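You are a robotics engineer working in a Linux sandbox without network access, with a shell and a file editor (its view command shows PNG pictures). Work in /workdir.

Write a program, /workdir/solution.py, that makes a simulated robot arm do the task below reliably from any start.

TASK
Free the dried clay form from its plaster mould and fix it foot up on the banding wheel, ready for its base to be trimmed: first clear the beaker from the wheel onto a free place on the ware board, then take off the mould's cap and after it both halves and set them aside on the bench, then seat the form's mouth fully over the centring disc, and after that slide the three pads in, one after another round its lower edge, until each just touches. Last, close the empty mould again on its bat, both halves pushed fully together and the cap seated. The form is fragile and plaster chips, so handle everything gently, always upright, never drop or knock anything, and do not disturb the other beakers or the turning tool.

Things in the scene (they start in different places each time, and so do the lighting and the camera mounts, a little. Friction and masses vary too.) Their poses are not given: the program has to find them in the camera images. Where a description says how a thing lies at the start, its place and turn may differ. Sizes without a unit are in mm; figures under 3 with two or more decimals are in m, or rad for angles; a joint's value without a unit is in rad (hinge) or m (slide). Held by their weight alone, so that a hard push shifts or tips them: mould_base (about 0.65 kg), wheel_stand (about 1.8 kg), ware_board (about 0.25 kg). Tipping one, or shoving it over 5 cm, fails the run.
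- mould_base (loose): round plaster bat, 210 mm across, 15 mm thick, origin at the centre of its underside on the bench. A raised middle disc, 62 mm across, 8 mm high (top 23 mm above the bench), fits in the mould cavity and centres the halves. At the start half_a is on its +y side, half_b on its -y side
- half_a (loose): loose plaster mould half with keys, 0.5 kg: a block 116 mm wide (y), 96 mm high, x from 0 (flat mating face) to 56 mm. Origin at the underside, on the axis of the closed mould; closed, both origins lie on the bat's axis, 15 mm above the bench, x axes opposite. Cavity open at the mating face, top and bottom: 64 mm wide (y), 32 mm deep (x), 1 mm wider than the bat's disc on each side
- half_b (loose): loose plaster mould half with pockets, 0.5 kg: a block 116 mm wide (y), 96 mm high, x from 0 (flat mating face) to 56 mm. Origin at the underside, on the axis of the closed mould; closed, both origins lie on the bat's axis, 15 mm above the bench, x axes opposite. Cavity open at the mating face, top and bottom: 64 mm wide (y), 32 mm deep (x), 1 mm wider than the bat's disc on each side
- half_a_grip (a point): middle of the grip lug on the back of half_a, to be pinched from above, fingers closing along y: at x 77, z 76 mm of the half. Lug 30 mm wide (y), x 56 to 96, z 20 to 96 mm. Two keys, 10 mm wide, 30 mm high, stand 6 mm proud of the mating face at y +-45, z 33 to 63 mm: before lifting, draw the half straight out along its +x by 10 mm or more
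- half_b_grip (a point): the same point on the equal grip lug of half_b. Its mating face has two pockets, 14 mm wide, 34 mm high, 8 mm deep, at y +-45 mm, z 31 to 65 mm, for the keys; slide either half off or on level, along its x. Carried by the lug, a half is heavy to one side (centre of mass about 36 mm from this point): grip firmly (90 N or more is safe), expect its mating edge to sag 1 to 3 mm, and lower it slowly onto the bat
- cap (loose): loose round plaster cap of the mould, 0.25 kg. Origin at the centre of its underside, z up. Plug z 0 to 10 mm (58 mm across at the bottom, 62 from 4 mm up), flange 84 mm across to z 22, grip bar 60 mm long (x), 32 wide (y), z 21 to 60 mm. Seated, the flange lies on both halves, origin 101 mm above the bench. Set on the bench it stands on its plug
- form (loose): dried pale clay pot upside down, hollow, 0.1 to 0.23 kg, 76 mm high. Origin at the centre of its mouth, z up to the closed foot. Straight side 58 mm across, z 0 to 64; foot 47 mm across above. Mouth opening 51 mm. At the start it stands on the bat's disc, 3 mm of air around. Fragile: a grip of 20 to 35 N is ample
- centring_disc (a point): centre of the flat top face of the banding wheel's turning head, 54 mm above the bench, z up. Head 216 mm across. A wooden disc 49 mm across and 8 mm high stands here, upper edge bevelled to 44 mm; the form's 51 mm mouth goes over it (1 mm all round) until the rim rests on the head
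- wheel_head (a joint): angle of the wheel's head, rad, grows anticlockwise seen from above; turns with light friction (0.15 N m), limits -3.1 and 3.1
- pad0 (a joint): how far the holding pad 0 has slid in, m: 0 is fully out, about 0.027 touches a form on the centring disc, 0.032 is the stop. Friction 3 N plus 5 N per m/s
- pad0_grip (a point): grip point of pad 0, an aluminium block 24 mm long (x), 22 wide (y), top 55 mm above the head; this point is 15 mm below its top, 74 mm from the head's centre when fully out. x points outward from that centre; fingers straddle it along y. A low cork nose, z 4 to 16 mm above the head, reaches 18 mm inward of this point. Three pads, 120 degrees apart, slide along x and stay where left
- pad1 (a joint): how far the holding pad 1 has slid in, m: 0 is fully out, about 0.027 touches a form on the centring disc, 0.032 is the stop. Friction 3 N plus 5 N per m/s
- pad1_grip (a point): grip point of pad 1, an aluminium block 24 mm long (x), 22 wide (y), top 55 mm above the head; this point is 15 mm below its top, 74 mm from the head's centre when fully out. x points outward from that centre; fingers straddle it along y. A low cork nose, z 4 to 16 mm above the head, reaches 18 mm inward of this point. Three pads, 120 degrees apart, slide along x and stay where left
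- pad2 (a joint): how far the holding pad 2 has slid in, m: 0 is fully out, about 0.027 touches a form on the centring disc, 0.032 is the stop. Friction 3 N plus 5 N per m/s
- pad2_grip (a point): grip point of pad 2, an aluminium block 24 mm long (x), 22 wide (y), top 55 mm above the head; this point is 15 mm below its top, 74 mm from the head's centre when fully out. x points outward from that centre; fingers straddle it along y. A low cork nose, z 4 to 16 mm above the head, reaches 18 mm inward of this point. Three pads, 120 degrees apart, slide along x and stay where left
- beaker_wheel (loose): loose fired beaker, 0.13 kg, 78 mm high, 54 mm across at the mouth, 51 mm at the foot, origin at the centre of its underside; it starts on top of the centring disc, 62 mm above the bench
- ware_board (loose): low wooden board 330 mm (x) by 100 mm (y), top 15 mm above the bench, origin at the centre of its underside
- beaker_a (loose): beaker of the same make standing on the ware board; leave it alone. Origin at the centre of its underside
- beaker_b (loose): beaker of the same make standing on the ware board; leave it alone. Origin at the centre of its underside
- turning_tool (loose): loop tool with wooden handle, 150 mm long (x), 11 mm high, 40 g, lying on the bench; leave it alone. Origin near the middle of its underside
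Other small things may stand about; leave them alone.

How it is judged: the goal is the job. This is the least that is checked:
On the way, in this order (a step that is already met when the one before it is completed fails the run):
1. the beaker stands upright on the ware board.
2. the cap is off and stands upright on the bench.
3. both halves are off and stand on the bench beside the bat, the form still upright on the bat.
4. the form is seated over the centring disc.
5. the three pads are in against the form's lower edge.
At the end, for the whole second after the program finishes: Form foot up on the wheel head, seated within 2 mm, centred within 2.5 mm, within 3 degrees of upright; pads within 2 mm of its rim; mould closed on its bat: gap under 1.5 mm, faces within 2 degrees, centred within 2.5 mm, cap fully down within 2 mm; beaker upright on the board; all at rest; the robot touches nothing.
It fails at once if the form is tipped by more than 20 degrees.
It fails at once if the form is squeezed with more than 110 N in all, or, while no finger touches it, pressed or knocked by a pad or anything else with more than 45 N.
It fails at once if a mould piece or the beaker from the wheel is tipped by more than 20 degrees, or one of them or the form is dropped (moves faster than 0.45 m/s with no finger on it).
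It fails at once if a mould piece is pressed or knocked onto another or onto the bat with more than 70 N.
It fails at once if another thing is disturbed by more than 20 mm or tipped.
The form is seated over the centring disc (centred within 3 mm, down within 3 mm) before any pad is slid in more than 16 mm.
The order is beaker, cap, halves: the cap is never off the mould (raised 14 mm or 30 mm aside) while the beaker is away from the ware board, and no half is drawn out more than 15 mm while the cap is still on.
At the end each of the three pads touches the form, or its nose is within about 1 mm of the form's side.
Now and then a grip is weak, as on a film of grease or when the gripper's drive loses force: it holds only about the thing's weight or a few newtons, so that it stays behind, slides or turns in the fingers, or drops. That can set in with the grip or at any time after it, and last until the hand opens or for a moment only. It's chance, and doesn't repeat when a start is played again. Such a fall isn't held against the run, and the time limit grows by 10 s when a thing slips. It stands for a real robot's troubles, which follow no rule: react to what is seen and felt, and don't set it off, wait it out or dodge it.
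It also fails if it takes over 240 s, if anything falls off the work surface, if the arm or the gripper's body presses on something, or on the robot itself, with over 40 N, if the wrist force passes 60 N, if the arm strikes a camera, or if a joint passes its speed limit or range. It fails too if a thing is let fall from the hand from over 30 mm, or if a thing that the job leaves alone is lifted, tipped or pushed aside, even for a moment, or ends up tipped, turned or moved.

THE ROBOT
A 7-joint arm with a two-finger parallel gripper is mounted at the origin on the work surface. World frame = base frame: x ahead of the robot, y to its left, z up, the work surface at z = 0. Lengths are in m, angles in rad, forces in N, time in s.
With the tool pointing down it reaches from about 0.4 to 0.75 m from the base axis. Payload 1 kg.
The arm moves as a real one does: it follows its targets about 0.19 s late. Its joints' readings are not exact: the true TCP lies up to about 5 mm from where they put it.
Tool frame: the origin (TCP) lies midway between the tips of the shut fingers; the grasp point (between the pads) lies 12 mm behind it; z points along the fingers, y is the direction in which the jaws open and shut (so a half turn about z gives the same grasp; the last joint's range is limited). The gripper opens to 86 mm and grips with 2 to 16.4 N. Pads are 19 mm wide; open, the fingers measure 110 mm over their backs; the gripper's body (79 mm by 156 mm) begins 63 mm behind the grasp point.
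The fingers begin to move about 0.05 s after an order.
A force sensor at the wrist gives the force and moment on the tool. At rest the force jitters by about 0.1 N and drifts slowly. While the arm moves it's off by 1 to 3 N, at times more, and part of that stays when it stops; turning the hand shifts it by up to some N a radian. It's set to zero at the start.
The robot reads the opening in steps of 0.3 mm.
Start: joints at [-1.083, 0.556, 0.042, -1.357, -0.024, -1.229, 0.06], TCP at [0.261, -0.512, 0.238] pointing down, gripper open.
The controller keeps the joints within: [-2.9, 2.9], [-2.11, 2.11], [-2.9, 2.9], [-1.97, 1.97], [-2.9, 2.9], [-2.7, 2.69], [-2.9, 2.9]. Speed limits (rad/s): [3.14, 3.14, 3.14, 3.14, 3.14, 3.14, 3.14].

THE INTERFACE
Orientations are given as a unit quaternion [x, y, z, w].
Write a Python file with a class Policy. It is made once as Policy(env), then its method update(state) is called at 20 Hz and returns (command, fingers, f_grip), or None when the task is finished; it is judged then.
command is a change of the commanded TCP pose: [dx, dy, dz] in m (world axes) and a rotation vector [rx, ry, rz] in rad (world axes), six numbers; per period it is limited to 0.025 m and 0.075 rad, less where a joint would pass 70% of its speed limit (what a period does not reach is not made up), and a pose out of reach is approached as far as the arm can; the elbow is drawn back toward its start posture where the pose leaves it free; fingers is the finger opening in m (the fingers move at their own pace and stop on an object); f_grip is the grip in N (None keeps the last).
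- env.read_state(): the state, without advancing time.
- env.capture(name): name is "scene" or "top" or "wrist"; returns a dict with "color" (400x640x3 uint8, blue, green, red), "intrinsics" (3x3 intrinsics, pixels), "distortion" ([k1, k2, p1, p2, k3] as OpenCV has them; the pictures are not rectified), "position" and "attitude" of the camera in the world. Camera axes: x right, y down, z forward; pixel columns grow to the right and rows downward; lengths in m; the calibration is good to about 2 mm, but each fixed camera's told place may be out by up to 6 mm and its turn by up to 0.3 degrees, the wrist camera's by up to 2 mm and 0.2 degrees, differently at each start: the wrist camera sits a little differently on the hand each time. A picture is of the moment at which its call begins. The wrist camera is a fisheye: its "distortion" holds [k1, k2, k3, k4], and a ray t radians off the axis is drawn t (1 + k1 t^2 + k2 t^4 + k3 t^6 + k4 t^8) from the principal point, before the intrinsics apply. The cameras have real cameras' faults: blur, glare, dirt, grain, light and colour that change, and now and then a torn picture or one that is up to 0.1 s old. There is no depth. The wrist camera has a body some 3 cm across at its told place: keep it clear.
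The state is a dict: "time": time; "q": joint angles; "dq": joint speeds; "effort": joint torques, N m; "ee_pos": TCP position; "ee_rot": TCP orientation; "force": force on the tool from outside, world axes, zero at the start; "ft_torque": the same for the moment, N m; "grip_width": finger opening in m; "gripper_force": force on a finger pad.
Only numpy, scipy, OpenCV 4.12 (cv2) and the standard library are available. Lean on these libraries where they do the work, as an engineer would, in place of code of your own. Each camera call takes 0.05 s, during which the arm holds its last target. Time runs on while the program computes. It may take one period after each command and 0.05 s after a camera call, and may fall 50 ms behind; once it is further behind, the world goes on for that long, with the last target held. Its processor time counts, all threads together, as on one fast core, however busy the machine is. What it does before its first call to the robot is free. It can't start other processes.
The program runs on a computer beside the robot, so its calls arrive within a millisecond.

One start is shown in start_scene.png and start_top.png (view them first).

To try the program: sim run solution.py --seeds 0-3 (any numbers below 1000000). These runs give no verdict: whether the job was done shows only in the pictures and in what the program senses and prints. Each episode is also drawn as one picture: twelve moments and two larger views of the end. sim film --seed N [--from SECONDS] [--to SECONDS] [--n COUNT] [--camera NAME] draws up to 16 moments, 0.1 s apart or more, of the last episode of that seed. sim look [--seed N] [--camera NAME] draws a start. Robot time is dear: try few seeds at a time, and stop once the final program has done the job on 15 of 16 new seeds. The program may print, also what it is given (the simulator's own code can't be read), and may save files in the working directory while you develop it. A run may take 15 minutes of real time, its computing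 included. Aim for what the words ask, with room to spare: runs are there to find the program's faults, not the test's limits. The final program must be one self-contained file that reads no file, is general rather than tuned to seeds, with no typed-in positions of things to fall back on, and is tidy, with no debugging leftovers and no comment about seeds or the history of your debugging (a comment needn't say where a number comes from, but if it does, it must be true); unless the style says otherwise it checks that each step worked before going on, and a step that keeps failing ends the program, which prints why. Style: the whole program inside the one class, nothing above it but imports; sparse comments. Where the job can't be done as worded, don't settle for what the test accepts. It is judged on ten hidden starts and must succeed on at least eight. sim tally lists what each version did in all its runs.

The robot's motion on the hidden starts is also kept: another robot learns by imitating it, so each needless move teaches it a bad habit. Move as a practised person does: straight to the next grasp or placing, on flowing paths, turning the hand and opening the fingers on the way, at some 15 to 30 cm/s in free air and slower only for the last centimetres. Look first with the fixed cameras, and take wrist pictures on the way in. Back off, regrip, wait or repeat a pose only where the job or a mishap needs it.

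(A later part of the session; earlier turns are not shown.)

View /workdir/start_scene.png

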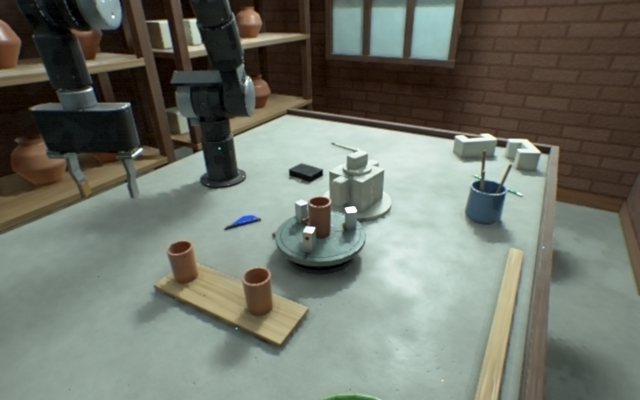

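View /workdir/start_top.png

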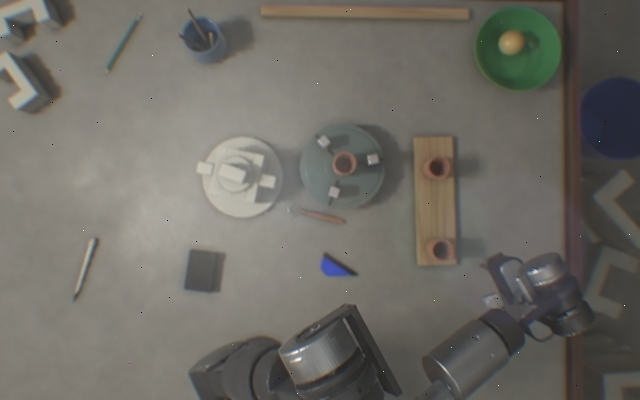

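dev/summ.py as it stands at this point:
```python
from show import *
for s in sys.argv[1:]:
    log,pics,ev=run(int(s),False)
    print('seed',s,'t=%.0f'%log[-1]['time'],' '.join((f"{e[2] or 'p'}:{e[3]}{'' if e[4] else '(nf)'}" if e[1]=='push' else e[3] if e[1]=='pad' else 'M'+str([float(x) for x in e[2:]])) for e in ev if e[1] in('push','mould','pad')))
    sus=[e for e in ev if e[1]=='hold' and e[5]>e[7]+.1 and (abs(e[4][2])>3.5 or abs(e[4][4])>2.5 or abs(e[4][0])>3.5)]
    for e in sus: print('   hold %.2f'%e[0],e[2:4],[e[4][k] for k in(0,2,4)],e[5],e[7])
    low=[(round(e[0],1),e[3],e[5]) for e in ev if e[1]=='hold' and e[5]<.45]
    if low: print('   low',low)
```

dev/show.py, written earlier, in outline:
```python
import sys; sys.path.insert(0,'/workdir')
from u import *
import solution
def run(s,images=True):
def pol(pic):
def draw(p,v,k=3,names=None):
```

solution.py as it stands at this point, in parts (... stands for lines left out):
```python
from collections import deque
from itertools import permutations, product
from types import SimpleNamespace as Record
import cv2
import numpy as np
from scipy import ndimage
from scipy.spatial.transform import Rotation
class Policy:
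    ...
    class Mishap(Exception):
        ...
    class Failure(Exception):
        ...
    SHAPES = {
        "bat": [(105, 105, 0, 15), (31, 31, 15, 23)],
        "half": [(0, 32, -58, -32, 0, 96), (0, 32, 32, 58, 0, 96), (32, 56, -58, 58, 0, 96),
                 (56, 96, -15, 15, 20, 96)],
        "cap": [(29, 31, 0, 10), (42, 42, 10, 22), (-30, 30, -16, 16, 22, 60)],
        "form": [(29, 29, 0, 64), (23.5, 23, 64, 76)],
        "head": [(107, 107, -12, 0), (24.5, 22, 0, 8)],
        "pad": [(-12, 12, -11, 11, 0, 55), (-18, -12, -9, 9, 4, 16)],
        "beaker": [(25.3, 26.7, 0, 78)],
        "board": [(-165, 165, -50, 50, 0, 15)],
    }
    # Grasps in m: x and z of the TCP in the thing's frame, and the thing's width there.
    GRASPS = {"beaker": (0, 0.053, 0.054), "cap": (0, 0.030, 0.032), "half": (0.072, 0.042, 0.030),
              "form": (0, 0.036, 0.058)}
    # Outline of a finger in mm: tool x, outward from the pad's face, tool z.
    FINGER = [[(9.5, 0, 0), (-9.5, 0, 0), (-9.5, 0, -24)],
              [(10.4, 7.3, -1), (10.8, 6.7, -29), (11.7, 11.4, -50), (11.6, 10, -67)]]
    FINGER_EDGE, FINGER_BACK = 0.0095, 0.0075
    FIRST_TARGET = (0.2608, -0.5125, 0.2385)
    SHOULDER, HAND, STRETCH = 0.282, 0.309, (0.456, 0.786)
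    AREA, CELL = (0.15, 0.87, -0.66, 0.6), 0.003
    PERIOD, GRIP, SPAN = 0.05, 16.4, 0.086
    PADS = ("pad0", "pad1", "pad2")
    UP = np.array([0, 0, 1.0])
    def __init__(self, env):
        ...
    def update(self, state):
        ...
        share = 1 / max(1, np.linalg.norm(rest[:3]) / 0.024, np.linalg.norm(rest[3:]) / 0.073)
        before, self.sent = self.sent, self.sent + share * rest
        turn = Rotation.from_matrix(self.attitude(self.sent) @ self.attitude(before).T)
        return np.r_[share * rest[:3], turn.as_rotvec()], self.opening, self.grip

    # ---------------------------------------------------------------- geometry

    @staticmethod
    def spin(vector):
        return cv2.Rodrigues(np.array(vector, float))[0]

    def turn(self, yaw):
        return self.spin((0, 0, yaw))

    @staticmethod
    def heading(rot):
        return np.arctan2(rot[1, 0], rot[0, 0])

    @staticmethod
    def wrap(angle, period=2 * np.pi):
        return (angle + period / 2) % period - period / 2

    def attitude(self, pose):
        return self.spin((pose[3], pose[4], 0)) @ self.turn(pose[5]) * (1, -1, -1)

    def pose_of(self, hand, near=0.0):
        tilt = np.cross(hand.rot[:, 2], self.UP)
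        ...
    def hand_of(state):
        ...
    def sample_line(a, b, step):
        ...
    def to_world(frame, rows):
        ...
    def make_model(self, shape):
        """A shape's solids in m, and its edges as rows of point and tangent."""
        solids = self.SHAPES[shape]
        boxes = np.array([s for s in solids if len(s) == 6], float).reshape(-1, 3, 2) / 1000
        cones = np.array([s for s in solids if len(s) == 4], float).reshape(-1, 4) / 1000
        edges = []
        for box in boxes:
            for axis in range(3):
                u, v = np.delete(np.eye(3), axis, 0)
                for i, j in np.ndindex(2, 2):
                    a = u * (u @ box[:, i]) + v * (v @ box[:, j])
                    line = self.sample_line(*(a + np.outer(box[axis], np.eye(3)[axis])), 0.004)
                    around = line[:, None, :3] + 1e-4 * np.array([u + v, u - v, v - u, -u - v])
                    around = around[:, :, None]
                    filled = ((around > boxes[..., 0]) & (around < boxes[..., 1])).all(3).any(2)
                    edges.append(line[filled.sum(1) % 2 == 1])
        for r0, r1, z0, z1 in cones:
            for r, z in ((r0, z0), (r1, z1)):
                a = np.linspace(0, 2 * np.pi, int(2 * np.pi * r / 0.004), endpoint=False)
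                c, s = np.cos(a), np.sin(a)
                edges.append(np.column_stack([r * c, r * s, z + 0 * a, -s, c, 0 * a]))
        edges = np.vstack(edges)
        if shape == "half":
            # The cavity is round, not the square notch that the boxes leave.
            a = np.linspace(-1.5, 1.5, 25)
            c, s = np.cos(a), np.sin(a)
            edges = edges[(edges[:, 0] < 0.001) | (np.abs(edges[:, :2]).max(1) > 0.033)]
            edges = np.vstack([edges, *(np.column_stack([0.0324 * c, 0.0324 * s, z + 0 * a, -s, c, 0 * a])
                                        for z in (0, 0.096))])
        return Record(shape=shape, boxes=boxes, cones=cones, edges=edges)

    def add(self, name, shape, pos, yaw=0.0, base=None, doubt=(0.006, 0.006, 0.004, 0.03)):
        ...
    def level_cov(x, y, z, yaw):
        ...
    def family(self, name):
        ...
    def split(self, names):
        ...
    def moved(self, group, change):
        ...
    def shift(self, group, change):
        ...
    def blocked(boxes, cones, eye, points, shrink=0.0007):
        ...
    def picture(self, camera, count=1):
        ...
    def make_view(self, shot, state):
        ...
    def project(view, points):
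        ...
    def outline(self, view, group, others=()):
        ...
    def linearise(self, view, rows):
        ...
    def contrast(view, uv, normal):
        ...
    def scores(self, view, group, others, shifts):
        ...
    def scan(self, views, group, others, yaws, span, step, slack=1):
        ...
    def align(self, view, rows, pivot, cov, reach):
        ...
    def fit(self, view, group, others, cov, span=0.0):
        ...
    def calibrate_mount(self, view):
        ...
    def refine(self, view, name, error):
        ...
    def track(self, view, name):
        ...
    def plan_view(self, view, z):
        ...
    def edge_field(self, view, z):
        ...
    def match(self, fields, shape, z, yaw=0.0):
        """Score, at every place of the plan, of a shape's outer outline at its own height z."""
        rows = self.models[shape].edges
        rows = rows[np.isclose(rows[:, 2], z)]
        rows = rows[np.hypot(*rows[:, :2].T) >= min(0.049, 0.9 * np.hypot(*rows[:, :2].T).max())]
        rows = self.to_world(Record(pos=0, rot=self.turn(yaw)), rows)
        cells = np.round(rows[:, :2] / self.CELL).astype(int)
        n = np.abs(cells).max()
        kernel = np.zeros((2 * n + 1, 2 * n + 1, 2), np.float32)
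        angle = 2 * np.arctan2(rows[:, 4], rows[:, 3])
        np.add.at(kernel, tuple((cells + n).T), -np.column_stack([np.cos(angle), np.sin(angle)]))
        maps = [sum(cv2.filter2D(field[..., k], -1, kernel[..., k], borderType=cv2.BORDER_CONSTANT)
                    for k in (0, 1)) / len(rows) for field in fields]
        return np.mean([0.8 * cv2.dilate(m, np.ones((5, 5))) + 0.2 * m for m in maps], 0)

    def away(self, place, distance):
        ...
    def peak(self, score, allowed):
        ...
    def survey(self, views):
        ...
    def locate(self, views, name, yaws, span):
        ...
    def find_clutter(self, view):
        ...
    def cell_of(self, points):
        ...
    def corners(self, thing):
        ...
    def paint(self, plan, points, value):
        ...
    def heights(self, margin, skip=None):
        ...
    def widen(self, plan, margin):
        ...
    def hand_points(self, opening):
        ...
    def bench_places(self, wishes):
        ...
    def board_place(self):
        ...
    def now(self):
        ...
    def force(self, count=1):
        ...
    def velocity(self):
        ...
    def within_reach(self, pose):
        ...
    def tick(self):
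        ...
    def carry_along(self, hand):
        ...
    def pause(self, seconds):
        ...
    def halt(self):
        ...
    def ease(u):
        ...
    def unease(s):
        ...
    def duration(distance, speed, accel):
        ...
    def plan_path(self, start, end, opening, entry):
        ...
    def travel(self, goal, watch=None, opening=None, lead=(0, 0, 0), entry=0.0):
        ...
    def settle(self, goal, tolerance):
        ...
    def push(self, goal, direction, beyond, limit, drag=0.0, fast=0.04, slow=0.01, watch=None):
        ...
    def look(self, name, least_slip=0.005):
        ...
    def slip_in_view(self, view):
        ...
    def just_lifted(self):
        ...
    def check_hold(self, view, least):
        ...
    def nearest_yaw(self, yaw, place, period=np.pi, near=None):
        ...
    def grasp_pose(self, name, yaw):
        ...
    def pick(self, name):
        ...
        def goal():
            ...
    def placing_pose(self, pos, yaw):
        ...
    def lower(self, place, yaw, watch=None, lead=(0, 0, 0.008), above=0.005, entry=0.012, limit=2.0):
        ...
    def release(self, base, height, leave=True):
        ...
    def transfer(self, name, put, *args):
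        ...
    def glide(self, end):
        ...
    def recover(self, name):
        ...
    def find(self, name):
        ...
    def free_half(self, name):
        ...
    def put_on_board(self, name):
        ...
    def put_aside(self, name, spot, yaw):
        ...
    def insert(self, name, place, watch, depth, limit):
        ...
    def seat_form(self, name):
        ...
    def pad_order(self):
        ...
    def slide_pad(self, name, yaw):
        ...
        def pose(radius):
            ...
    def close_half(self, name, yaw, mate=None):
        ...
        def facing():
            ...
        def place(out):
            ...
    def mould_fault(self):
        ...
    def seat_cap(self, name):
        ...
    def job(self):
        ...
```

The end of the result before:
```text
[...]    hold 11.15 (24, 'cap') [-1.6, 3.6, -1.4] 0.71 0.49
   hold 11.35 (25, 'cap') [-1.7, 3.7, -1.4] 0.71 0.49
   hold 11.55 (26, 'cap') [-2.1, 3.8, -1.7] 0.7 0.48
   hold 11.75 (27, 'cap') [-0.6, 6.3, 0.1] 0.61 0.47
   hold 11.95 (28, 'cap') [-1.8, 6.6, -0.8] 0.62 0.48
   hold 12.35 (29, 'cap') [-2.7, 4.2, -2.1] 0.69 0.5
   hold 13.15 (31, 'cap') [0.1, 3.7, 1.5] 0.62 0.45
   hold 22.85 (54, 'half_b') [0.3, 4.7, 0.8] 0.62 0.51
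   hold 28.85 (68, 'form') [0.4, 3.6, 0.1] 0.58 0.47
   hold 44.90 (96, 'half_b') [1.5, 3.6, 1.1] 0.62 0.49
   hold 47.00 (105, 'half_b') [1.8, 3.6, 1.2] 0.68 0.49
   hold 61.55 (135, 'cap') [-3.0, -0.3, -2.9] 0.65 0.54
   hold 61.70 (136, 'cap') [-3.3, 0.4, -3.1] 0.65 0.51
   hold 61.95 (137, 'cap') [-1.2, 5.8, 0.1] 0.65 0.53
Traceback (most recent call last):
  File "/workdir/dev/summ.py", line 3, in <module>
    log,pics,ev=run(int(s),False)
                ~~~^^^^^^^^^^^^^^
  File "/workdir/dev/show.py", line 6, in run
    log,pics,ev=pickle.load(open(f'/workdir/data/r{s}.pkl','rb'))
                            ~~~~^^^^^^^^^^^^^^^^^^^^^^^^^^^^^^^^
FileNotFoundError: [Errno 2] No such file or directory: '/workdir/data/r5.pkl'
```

```bash
cd /workdir; sim film --seed 5 --from 9.5 --to 17 --n 16; sim film --seed 5 --from 9.5 --to 17 --n 12 --camera wrist; cd dev; python3 summ.py 6; python3 show.py 4 pics 4.4 6.4 11.15 11.75 13.15 47 60.5 61.55 61.95; python3 show.py 4 ev 0 11 | cut -c1-150
```

```text
picture: /workdir/pics/part_1_5.png
picture: /workdir/pics/part_2_5.png
seed 6 t=65 beaker:-0.0 cap:-0.1 half_a:1.5 half_b:0.5 form:-0.8 p:0.2 back p:1.5 edge p:0.8 back half_b:-0.1 p:0.3 half_a:-0.1 p:0.9 M[1.8, 0.8, 0.1, -0.1] cap:-1.0 M[-0.0, 0.5, 0.6, -0.5]
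   hold 3.69 (7, 'beaker') [1.9, 4.1, 2.7] 0.58 0.43
   hold 3.89 (8, 'beaker') [2.8, 3.5, 3.2] 0.55 0.43
   hold 4.09 (9, 'beaker') [2.1, 3.7, 2.8] 0.56 0.44
   hold 22.39 (50, 'half_b') [1.0, 5.3, 1.5] 0.6 0.48
   hold 22.59 (51, 'half_b') [1.2, 5.3, 1.7] 0.59 0.48
   hold 22.79 (52, 'half_b') [0.9, 5.6, 1.7] 0.64 0.48
   hold 22.99 (53, 'half_b') [2.2, 7.6, 2.6] 0.59 0.48
   hold 45.14 (95, 'half_b') [1.9, 4.6, 1.8] 0.57 0.44
   hold 45.34 (96, 'half_b') [2.7, 5.6, 2.4] 0.56 0.39
0.00 fit 2 head [576.9, -226.4, 54.0] -13.1 [0.9, 1.6, 0.0, 0.0, 0.0, -1.1] 0.57 472
0.00 fit 2 head [575.4, -226.5, 54.0] -12.4 [-0.6, 1.5, -0.0, -0.0, 0.0, -0.4] 0.58 549
0.00 fit 2 bat [522.6, 89.9, -0.0] -12.1 [0.6, -0.1, -0.0, 0.0, -0.0, 1.7] 0.53 579
0.00 fit 2 bat [519.6, 92.3, 0.0] -11.8 [-2.4, 2.3, 0.0, 0.0, 0.0, 2.0] 0.55 663
0.00 fit 2 board [481.4, -445.9, -0.0] -176.5 [1.4, 1.1, -0.0, -0.0, 0.0, 1.0] 0.78 296
0.00 fit 2 board [480.4, -446.7, 0.0] -176.1 [0.4, 0.3, 0.0, 0.0, 0.0, 1.3] 0.73 295
0.00 fit 2 beaker_a [570.8, -439.8, 15.0] 0.0 [3.8, -1.8, 0.0, 0.0, 0.0, 0.0] 0.53 63
0.00 fit 2 beaker_a [567.2, -436.8, 15.0] -0.2 [0.2, 1.2, -0.0, -0.0, 0.0, -0.2] 0.61 101
0.00 fit 2 beaker_b [363.7, -455.6, 15.0] 0.0 [-2.3, -2.6, -0.0, -0.0, -0.0, 0.0] 0.47 63
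0.00 fit 2 beaker_b [362.3, -452.7, 15.0] -0.3 [-3.7, 0.3, -0.0, 0.0, 0.0, -0.3] 0.61 101
2.95 fit 3 head [581.7, -225.1, 52.1] -12.6 [5.2, 1.3, -1.9, -0.0, -0.0, 0.3] 0.59 406
2.95 fit 3 beaker [580.0, -226.9, 61.5] -12.6 [-0.6, -0.6, -0.0, 0.0, -0.0, 0.0] 0.61 66
2.95 fit 3 pad0 [651.0, -241.9, 53.5] -12.7 [0.1, 0.0, -0.0, 0.0, -0.0, -0.1] 0.51 94
2.95 fit 3 pad1 [559.1, -157.5, 53.5] 107.4 [0.0, 0.0, 0.0, 0.0, 0.0, 0.0] 0.0 0
2.95 fit 3 pad2 [533.8, -277.1, 53.5] -132.6 [1.9, 2.2, -0.0, 0.0, 0.0, 0.0] 0.62 38
3.15 fit 4 head [581.6, -224.9, 51.9] -12.6 [0.9, 1.3, -1.5, 0.0, 0.0, 0.0] 0.67 367
3.15 fit 4 beaker [580.5, -226.4, 60.9] -12.6 [-0.3, -0.4, 0.0, 0.0, -0.0, -0.0] 0.8 53
3.15 fit 4 pad0 [651.5, -241.1, 52.9] -12.6 [-0.1, 0.0, -0.0, 0.0, -0.0, 0.0] 0.67 50
3.15 fit 4 pad1 [559.5, -157.0, 52.9] 106.9 [-0.2, -0.3, -0.0, 0.0, -0.0, -0.5] 0.47 47
3.15 fit 4 pad2 [534.3, -276.3, 52.9] -132.6 [0.2, 0.5, -0.0, 0.0, 0.0, 0.0] 0.66 55
3.35 fit 5 head [581.4, -225.2, 52.2] -12.6 [0.2, 0.2, -0.7, -0.0, -0.0, 0.0] 0.73 367
3.35 fit 5 beaker [580.4, -226.3, 60.7] -12.6 [-0.3, -0.2, -0.0, -0.0, -0.0, 0.0] 0.81 59
3.35 fit 5 pad0 [651.5, -241.0, 52.7] -12.5 [-0.1, 0.0, -0.0, 0.0, -0.0, 0.1] 0.7 47
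3.35 fit 5 pad1 [559.7, -156.3, 52.7] 107.5 [-0.1, 0.4, -0.0, -0.0, 0.0, 0.1] 0.65 67
3.35 fit 5 pad2 [534.6, -276.4, 52.7] -132.5 [0.3, 0.1, -0.0, 0.0, 0.0, 0.1] 0.65 49
3.55 fit 6 head [581.4, -225.4, 52.3] -12.7 [0.1, -0.0, -0.4, -0.0, -0.0, -0.1] 0.67 391
3.55 fit 6 beaker [580.3, -226.3, 60.6] -12.6 [-0.3, -0.1, -0.0, -0.0, -0.0, 0.0] 0.81 67
3.55 fit 6 pad0 [651.6, -241.1, 52.6] -12.4 [0.0, -0.0, -0.0, 0.0, -0.0, 0.2] 0.62 55
3.55 fit 6 pad1 [560.0, -156.3, 52.6] 108.4 [0.3, 0.1, -0.0, -0.0, 0.0, 1.0] 0.61 46
3.55 fit 6 pad2 [534.3, -276.3, 52.6] -133.1 [-0.0, 0.1, -0.0, 0.0, 0.0, -0.4] 0.52 78
3.70 fit 7 head [581.3, -225.5, 52.2] -12.7 [0.0, -0.1, -0.4, -0.0, -0.0, -0.0] 0.67 385
3.70 fit 7 beaker [580.3, -226.4, 60.5] -12.6 [-0.2, -0.1, -0.0, -0.0, -0.0, 0.0] 0.81 72
3.70 fit 7 pad0 [651.6, -241.1, 52.5] -12.4 [-0.0, 0.1, -0.0, 0.0, -0.0, 0.2] 0.68 55
3.70 fit 7 pad1 [559.8, -156.3, 52.5] 107.7 [0.1, 0.2, -0.0, -0.0, 0.0, 0.3] 0.58 33
3.70 fit 7 pad2 [533.8, -276.5, 52.5] -133.4 [-0.6, -0.1, -0.0, -0.0, -0.0, -0.8] 0.48 82
4.25 hold 8 beaker [0.1, 0.1, 0.6, 0.1, 0.5, -0.0] 0.81 still 0.76
4.45 hold 9 beaker [0.0, 0.1, 0.7, 0.0, 0.5, 0.0] 0.8 still 0.77
4.65 hold 10 beaker [-0.0, 0.2, 0.7, 0.0, 0.4, -0.0] 0.82 still 0.76
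4.85 hold 11 beaker [0.3, 0.1, 0.8, 0.1, 0.7, 0.0] 0.8 still 0.73
5.05 hold 12 beaker [-0.1, 0.2, 1.3, 0.0, 0.5, 0.0] 0.72 still 0.67
5.45 hold 13 beaker [-1.1, 0.6, 7.5, 0.3, 1.0, -0.0] 0.71 still 0.67
5.80 hold 14 beaker [-0.2, 0.2, 1.4, 0.1, 0.6, -0.0] 0.67 still 0.65
5.80 fit 14 board [487.5, -446.2, -1.5] -176.0 [6.4, -0.0, -1.5, 0.0, 0.0, 0.4] 0.6 352
6.00 hold 15 beaker [-1.2, 0.3, 7.1, 0.1, 0.9, -0.0] 0.67 still 0.62
6.00 fit 15 board [487.4, -446.3, -1.6] -176.0 [0.2, 0.4, -0.5, -0.0, -0.0, 0.0] 0.59 339
6.00 fit 15 beaker_a [573.0, -439.6, 13.7] 0.3 [-2.7, -1.2, -0.0, 0.0, -0.0, -0.0] 0.38 56
6.00 fit 15 beaker_b [371.9, -450.5, 13.7] 0.3 [2.3, 5.1, 0.0, 0.0, 0.0, -0.0] 0.42 100
6.20 hold 16 beaker [-1.2, 0.4, 7.3, 0.1, 1.0, -0.0] 0.69 still 0.59
6.20 fit 16 board [487.1, -446.6, -1.5] -176.0 [-0.4, -0.2, -0.2, -0.0, -0.0, 0.1] 0.71 342
6.20 fit 16 beaker_a [571.9, -438.8, 13.6] 0.3 [-1.0, 0.7, -0.0, -0.0, -0.0, 0.0] 0.45 68
6.20 fit 16 beaker_b [371.6, -451.3, 13.6] 0.3 [0.1, -0.4, -0.0, 0.0, 0.0, -0.0] 0.61 47
6.40 hold 17 beaker [-1.0, 0.5, 7.3, 0.1, 1.1, -0.0] 0.68 still 0.57
6.40 fit 17 board [488.6, -446.4, -3.5] -175.8 [1.4, 0.1, -2.2, -0.0, -0.0, 0.2] 0.66 350
6.40 fit 17 beaker_a [572.9, -436.5, 13.6] 0.4 [-0.1, 2.1, 0.0, -0.0, -0.0, 0.0] 0.52 85
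6.40 fit 17 beaker_b [371.5, -452.1, 13.6] 0.3 [-0.7, -1.3, 0.0, 0.0, 0.0, 0.0] 0.57 41
6.55 hold 18 beaker [-0.9, 0.4, 7.2, 0.1, 1.2, -0.0] 0.67 still 0.54
6.55 fit 18 board [487.6, -446.4, -1.8] -175.9 [-0.3, -0.3, -0.3, 0.0, 0.0, 0.1] 0.7 343
6.55 fit 18 beaker_a [574.8, -435.6, 13.4] 0.3 [2.1, 2.3, 0.0, -0.0, -0.0, -0.1] 0.67 96
6.55 fit 18 beaker_b [371.5, -451.8, 13.4] 0.3 [-0.5, -0.3, 0.0, 0.0, -0.0, 0.0] 0.5 26
7.20 push beaker 0.2 True
9.75 fit 19 bat [524.6, 92.6, -2.7] -11.7 [2.6, 2.2, -1.2, 0.0, 0.0, 0.3] 0.58 355
9.75 fit 19 half_a [524.2, 91.7, 13.4] 78.3 [-0.4, 0.1, 0.0, -0.0, -0.0, 0.0] 0.3 12
9.75 fit 19 half_b [524.1, 89.9, 13.4] -101.8 [-0.5, -1.8, -0.0, 0.0, 0.0, -0.1] 0.54 104
9.75 fit 19 cap [525.6, 92.9, 99.4] 82.1 [1.0, 1.2, 0.0, -0.0, 0.0, -0.7] 0.57 102
9.95 fit 20 bat [524.3, 92.1, -4.0] -11.8 [-0.3, 0.5, -2.3, 0.0, -0.0, -0.1] 0.65 435
9.95 fit 20 half_a [523.8, 93.0, 13.1] 78.2 [-0.6, 1.5, 0.0, -0.0, -0.0, -0.1] 0.7 38
9.95 fit 20 half_b [524.2, 91.0, 13.1] -101.9 [-0.1, -0.4, -0.0, -0.0, -0.0, -0.2] 0.59 107
9.95 fit 20 cap [524.8, 91.6, 99.1] 83.6 [0.3, -0.0, -0.0, -0.0, -0.0, 0.9] 0.56 155
10.15 fit 21 bat [524.1, 92.2, -4.7] -12.1 [-0.3, 0.7, -2.8, 0.0, 0.0, -0.3] 0.62 410
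10.15 fit 21 half_a [524.2, 92.3, 12.9] 77.5 [-0.1, 0.8, 0.0, 0.0, 0.0, -0.6] 0.66 55
10.15 fit 21 half_b [524.1, 91.0, 12.9] -101.8 [-0.1, -0.2, -0.0, 0.0, -0.0, 0.1] 0.52 105
10.15 fit 21 cap [524.0, 91.7, 98.9] 82.0 [-0.3, 0.2, -0.0, 0.0, -0.0, -1.1] 0.56 144
10.35 fit 22 bat [523.9, 91.8, -4.6] -12.1 [-0.3, 0.3, -2.4, 0.0, -0.0, -0.2] 0.65 412
10.35 fit 22 half_a [525.5, 92.3, 12.6] 78.4 [1.4, 0.8, 0.0, -0.0, 0.0, 0.4] 0.71 56
10.35 fit 22 half_b [524.2, 90.9, 12.6] -102.0 [0.2, -0.2, -0.0, -0.0, 0.0, -0.0] 0.57 112
10.35 fit 22 cap [523.9, 91.6, 98.6] 82.7 [-0.3, 0.1, -0.0, 0.0, -0.0, -0.0] 0.62 143
10.60 fit 23 bat [523.9, 91.8, -3.4] -12.3 [-0.2, 0.4, -1.1, -0.0, 0.0, -0.3] 0.63 382
10.60 fit 23 half_a [525.2, 92.2, 12.5] 78.2 [1.1, 0.4, 0.0, -0.0, 0.0, 0.3] 0.7 38
10.60 fit 23 half_b [523.5, 91.0, 12.5] -101.9 [-0.4, -0.2, 0.0, -0.0, 0.0, 0.1] 0.6 117
10.60 fit 23 cap [524.0, 92.4, 98.5] 81.8 [-0.0, 0.8, -0.0, -0.0, 0.0, -0.9] 0.57 137
```

View /workdir/pics/part_2_5.png

View /workdir/pics/a.png

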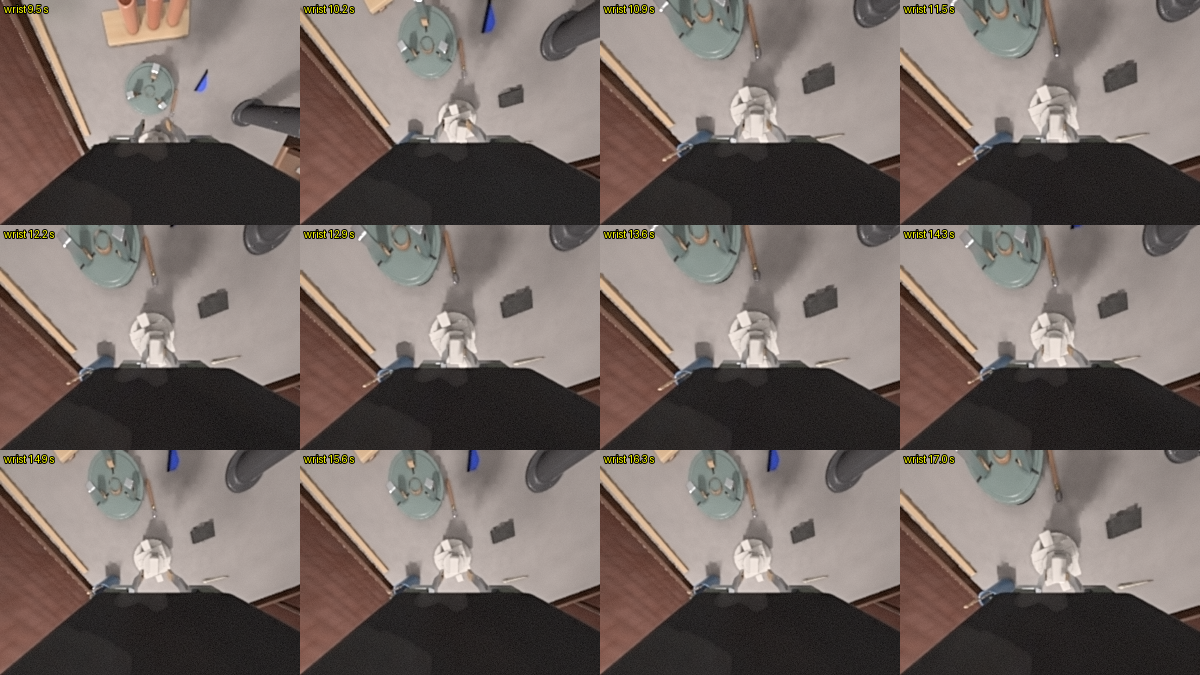

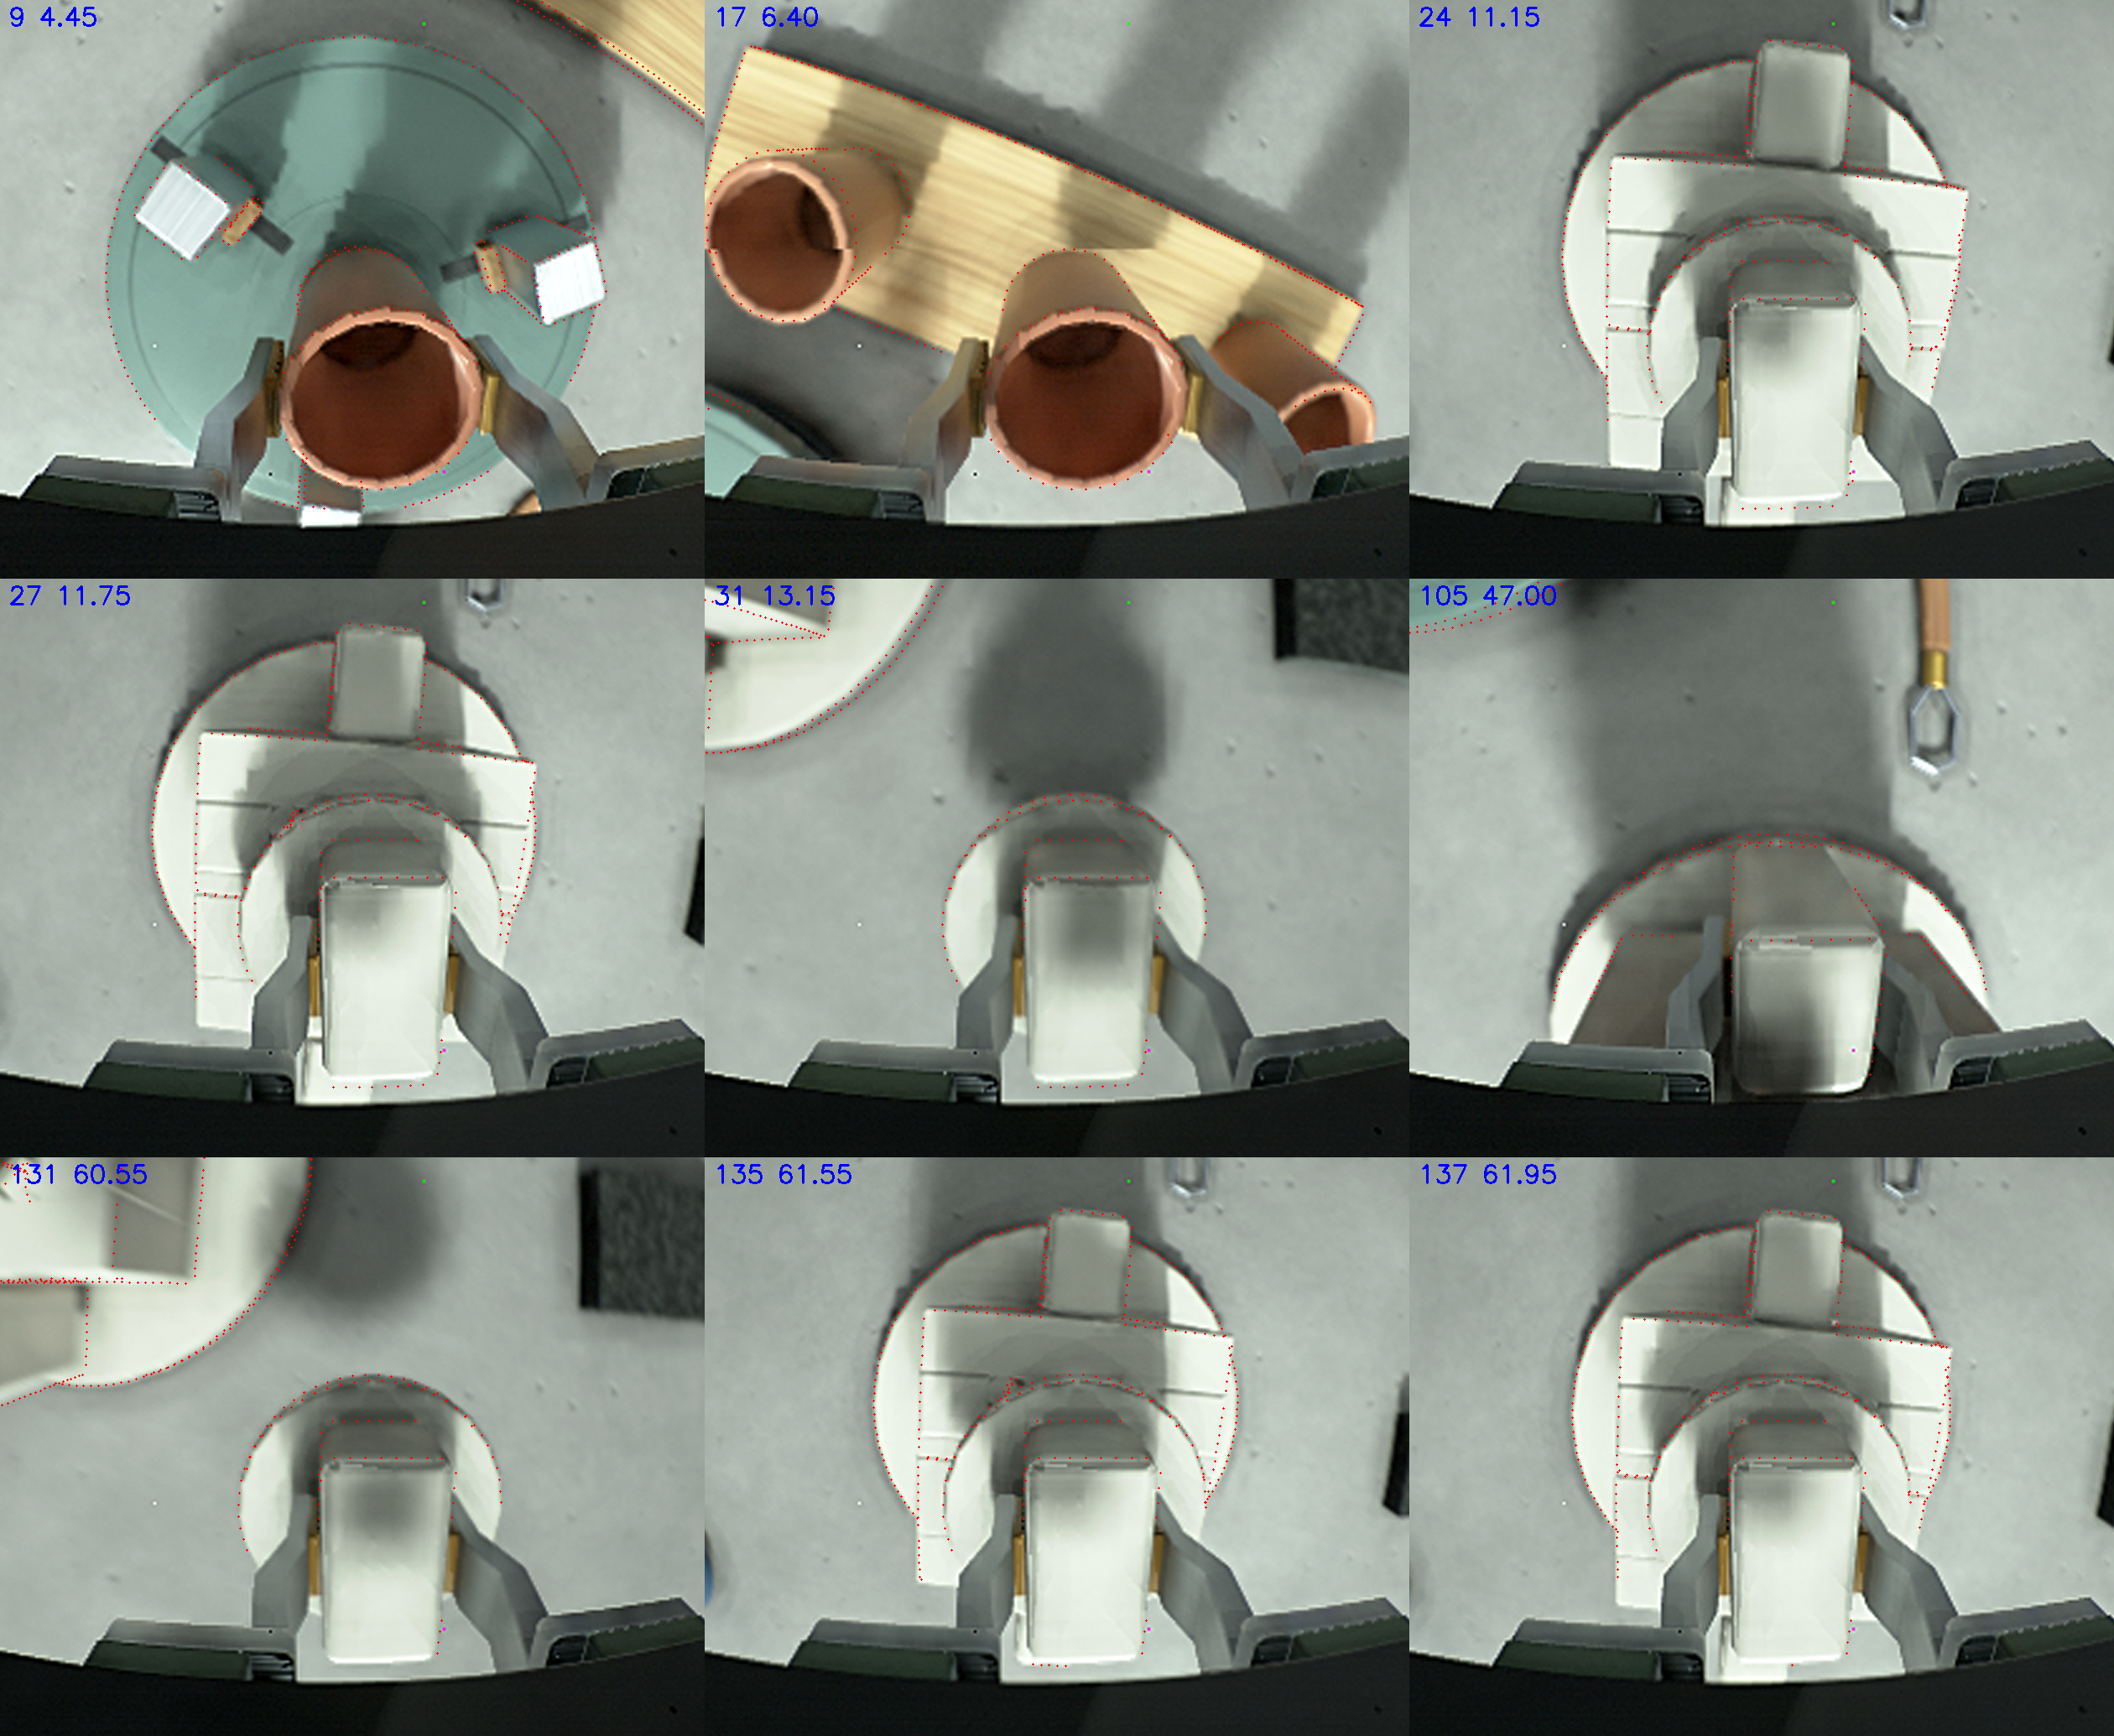

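```bash
cd /workdir; python3 - <<'E'
s=open('solution.py').read()
def rep(a,b):
    global s
    assert s.count(a)==1,(a,s.count(a)); s=s.replace(a,b)
rep('''        edges = np.vstack(edges)
        if shape == "half":
            # The cavity is round, not the square notch that the boxes leave.
            a = np.linspace(-1.5, 1.5, 25)
            c, s = np.cos(a), np.sin(a)
            edges = edges[(edges[:, 0] < 0.001) | (np.abs(edges[:, :2]).max(1) > 0.033)]
            edges = np.vstack([edges, *(np.column_stack([0.0324 * c, 0.0324 * s, z + 0 * a, -s, c, 0 * a])
                                        for z in (0, 0.096))])
''','''        edges = np.vstack(edges)
        if shape == "half":
            # The cavity is round, not the square notch that the boxes leave.
            edges = edges[(edges[:, 0] < 0.0015) | (np.abs(edges[:, :2]).max(1) > 0.033)]
        for r, z, arc in self.RINGS.get(shape, ()):
            edges = np.vstack([edges, self.sample_ring(r / 1000, z / 1000, arc)])
''')
rep('''            for r, z in ((r0, z0), (r1, z1)):
                a = np.linspace(0, 2 * np.pi, int(2 * np.pi * r / 0.004), endpoint=False)
                c, s = np.cos(a), np.sin(a)
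                edges.append(np.column_stack([r * c, r * s, z + 0 * a, -s, c, 0 * a]))
''','''            edges += [self.sample_ring(r0, z0), self.sample_ring(r1, z1)]
''')
rep('''    @staticmethod
    def to_world''','''    @staticmethod
    def sample_ring(r, z, arc=np.pi):
        a = np.linspace(-arc, arc, int(2 * arc * r / 0.004), endpoint=False)
        c, s = np.cos(a), np.sin(a)
        return np.column_stack([r * c, r * s, z + 0 * a, -s, c, 0 * a])

    @staticmethod
    def to_world''')
rep('''    # Grasps in m''','''    # Inner rims: radius and height in mm, and half the angle they span.
    RINGS = {"half": [(32.4, 0, 1.5), (32.4, 96, 1.5)], "beaker": [(23.5, 78, np.pi)]}
    # Grasps in m''')
rep("rows = rows[np.hypot(*rows[:, :2].T) >= min(0.049, 0.9 * np.hypot(*rows[:, :2].T).max())]","rows = rows[np.hypot(*rows[:, :2].T) >= min(0.049, 0.95 * np.hypot(*rows[:, :2].T).max())]")
open('solution.py','w').write(s)
E
cd dev; cat > t7.py <<'E'
from show import *
P=solution.Policy
data=[c for s in (1,2,3,4,6) for c in run(s)[1] if c['held'] and len(c['shot']['distortion'])==4][::2]
def ev(tag,name):
    out=[]
    for c in data:
        if c['held']!=name: continue
        p,v=pol(c); ch,sh,st=p.slip_in_view(v); B=np.kron(np.eye(2),v.hand.rot).T
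        out.append(np.r_[(B@ch*[1e3,1e3,1e3,57,57,57])[[0,2,4]],sh*100,st*100])
    out=np.array(out); print(name,tag,'mean',out.mean(0),'sd',out.std(0),'min still %.0f max gain %.0f'%(out[:,4].min(),(out[:,3]-out[:,4]).max()),flush=True)
for r,ro in ((23,26.7),(23.6,26.7),(24.2,26.7),(23.6,27)):
    P.RINGS['beaker']=[(r,78,np.pi)];P.SHAPES['beaker']=[(25.3,ro,0,78)]; ev((r,ro),'beaker')
for b,f in ((0,42),(.7,42),(1.3,42),(1,41.6)):
    P.SHAPES['cap']=[(29,31,0,10),(f,f,10,22),(-30+b,30-b,-16+b,16-b,22,60-b)]; ev((b,f),'cap')
for b,l in ((0,0),(0,1),(.4,1),(.4,1.5)):
    P.SHAPES['half']=[(b,32,-58+b,-32,0,96-b),(b,32,32,58-b,0,96-b),(32,56-b,-58+b,58-b,0,96-b),(56-b,96-l,-15+l,15-l,20+l,96-l)]
    ev((b,l),'half_a');ev((b,l),'half_b')
for r,f,ring in ((29,23,0),(28.7,23,0),(28.7,23,1),(28.7,22.5,0)):
    P.SHAPES['form']=[(r,r,0,64),(23.5,f,64,76)]; P.RINGS['form']=[(19,76,np.pi)]*ring; ev((r,f,ring),'form')
E
OPENBLAS_NUM_THREADS=1 python3 t7.py
```

```text
beaker (23, 26.7) mean [ 0.1 -0.3  0.1 67.7 63.9] sd [0.8 0.5 0.4 4.4 6.6] min still 49 max gain 11
beaker (23.6, 26.7) mean [-0.2  1.1  0.5 70.7 63.6] sd [1.4 0.7 0.7 3.4 5.9] min still 52 max gain 18
beaker (24.2, 26.7) mean [-0.5  2.1  0.6 65.8 52.5] sd [2.7 0.9 2.3 5.1 5.3] min still 42 max gain 22
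beaker (23.6, 27) mean [-0.5  1.5  0.4 69.6 60.4] sd [2.0 0.7 1.7 5.1 6.2] min still 47 max gain 18
cap (0, 42) mean [-1.1  1.9 -1.0 63.9 54.8] sd [1.6 2.0 2.3 5.5 6.2] min still 40 max gain 21
cap (0.7, 42) mean [-0.8  0.3 -1.1 64.7 58.0] sd [1.1 1.7 1.8 5.7 4.8] min still 43 max gain 17
cap (1.3, 42) mean [-0.8  0.4 -1.5 61.2 51.1] sd [0.9 1.5 1.3 6.1 4.6] min still 39 max gain 31
cap (1, 41.6) mean [-0.1 -0.6 -0.9 64.6 55.5] sd [0.7 2.1 1.0 5.3 5.7] min still 42 max gain 20
half_a (0, 0) mean [-0.2 -0.5 -0.3 62.5 55.5] sd [0.9 0.4 0.7 6.2 6.6] min still 41 max gain 17
half_b (0, 0) mean [-0.1  2.6  0.3 64.9 53.7] sd [1.1 1.5 0.8 5.9 5.7] min still 41 max gain 20
half_a (0, 1) mean [-0.4 -0.5 -0.4 65.5 59.3] sd [0.7 0.4 0.5 7.0 7.3] min still 42 max gain 14
half_b (0, 1) mean [ 0.8 -2.1 -0.2 69.3 52.2] sd [ 1.1  1.5  0.6  6.6 12.3] min still 27 max gain 39
half_a (0.4, 1) mean [-0.3 -1.5 -0.4 66.8 47.5] sd [0.7 0.4 0.6 6.9 6.8] min still 33 max gain 35
half_b (0.4, 1) mean [ 1.6 -2.3  0.1 70.8 47.8] sd [ 1.2  1.5  0.9  6.9 12.9] min still 23 max gain 51
half_a (0.4, 1.5) mean [-0.5 -1.5 -0.6 65.7 43.0] sd [0.4 0.3 0.3 7.0 6.0] min still 29 max gain 36
half_b (0.4, 1.5) mean [ 1.8 -1.1  0.2 60.6 38.2] sd [ 1.3  2.3  1.0  6.6 10.5] min still 19 max gain 47
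form (29, 23, 0) mean [ 0.5 -0.6  0.3 62.4 52.1] sd [0.4 1.3 0.3 6.5 7.7] min still 34 max gain 23
form (28.7, 23, 0) mean [ 1.1 -1.1  0.4 60.0 47.9] sd [0.5 1.4 0.5 6.4 7.1] min still 31 max gain 24
form (28.7, 23, 1) mean [ 0.9 -2.2  0.0 62.4 47.8] sd [0.3 0.5 0.4 5.6 6.9] min still 31 max gain 26
form (28.7, 22.5, 0) mean [ 0.9 -2.4 -0.0 61.5 46.9] sd [0.7 1.0 0.7 6.0 4.4] min still 37 max gain 23
```

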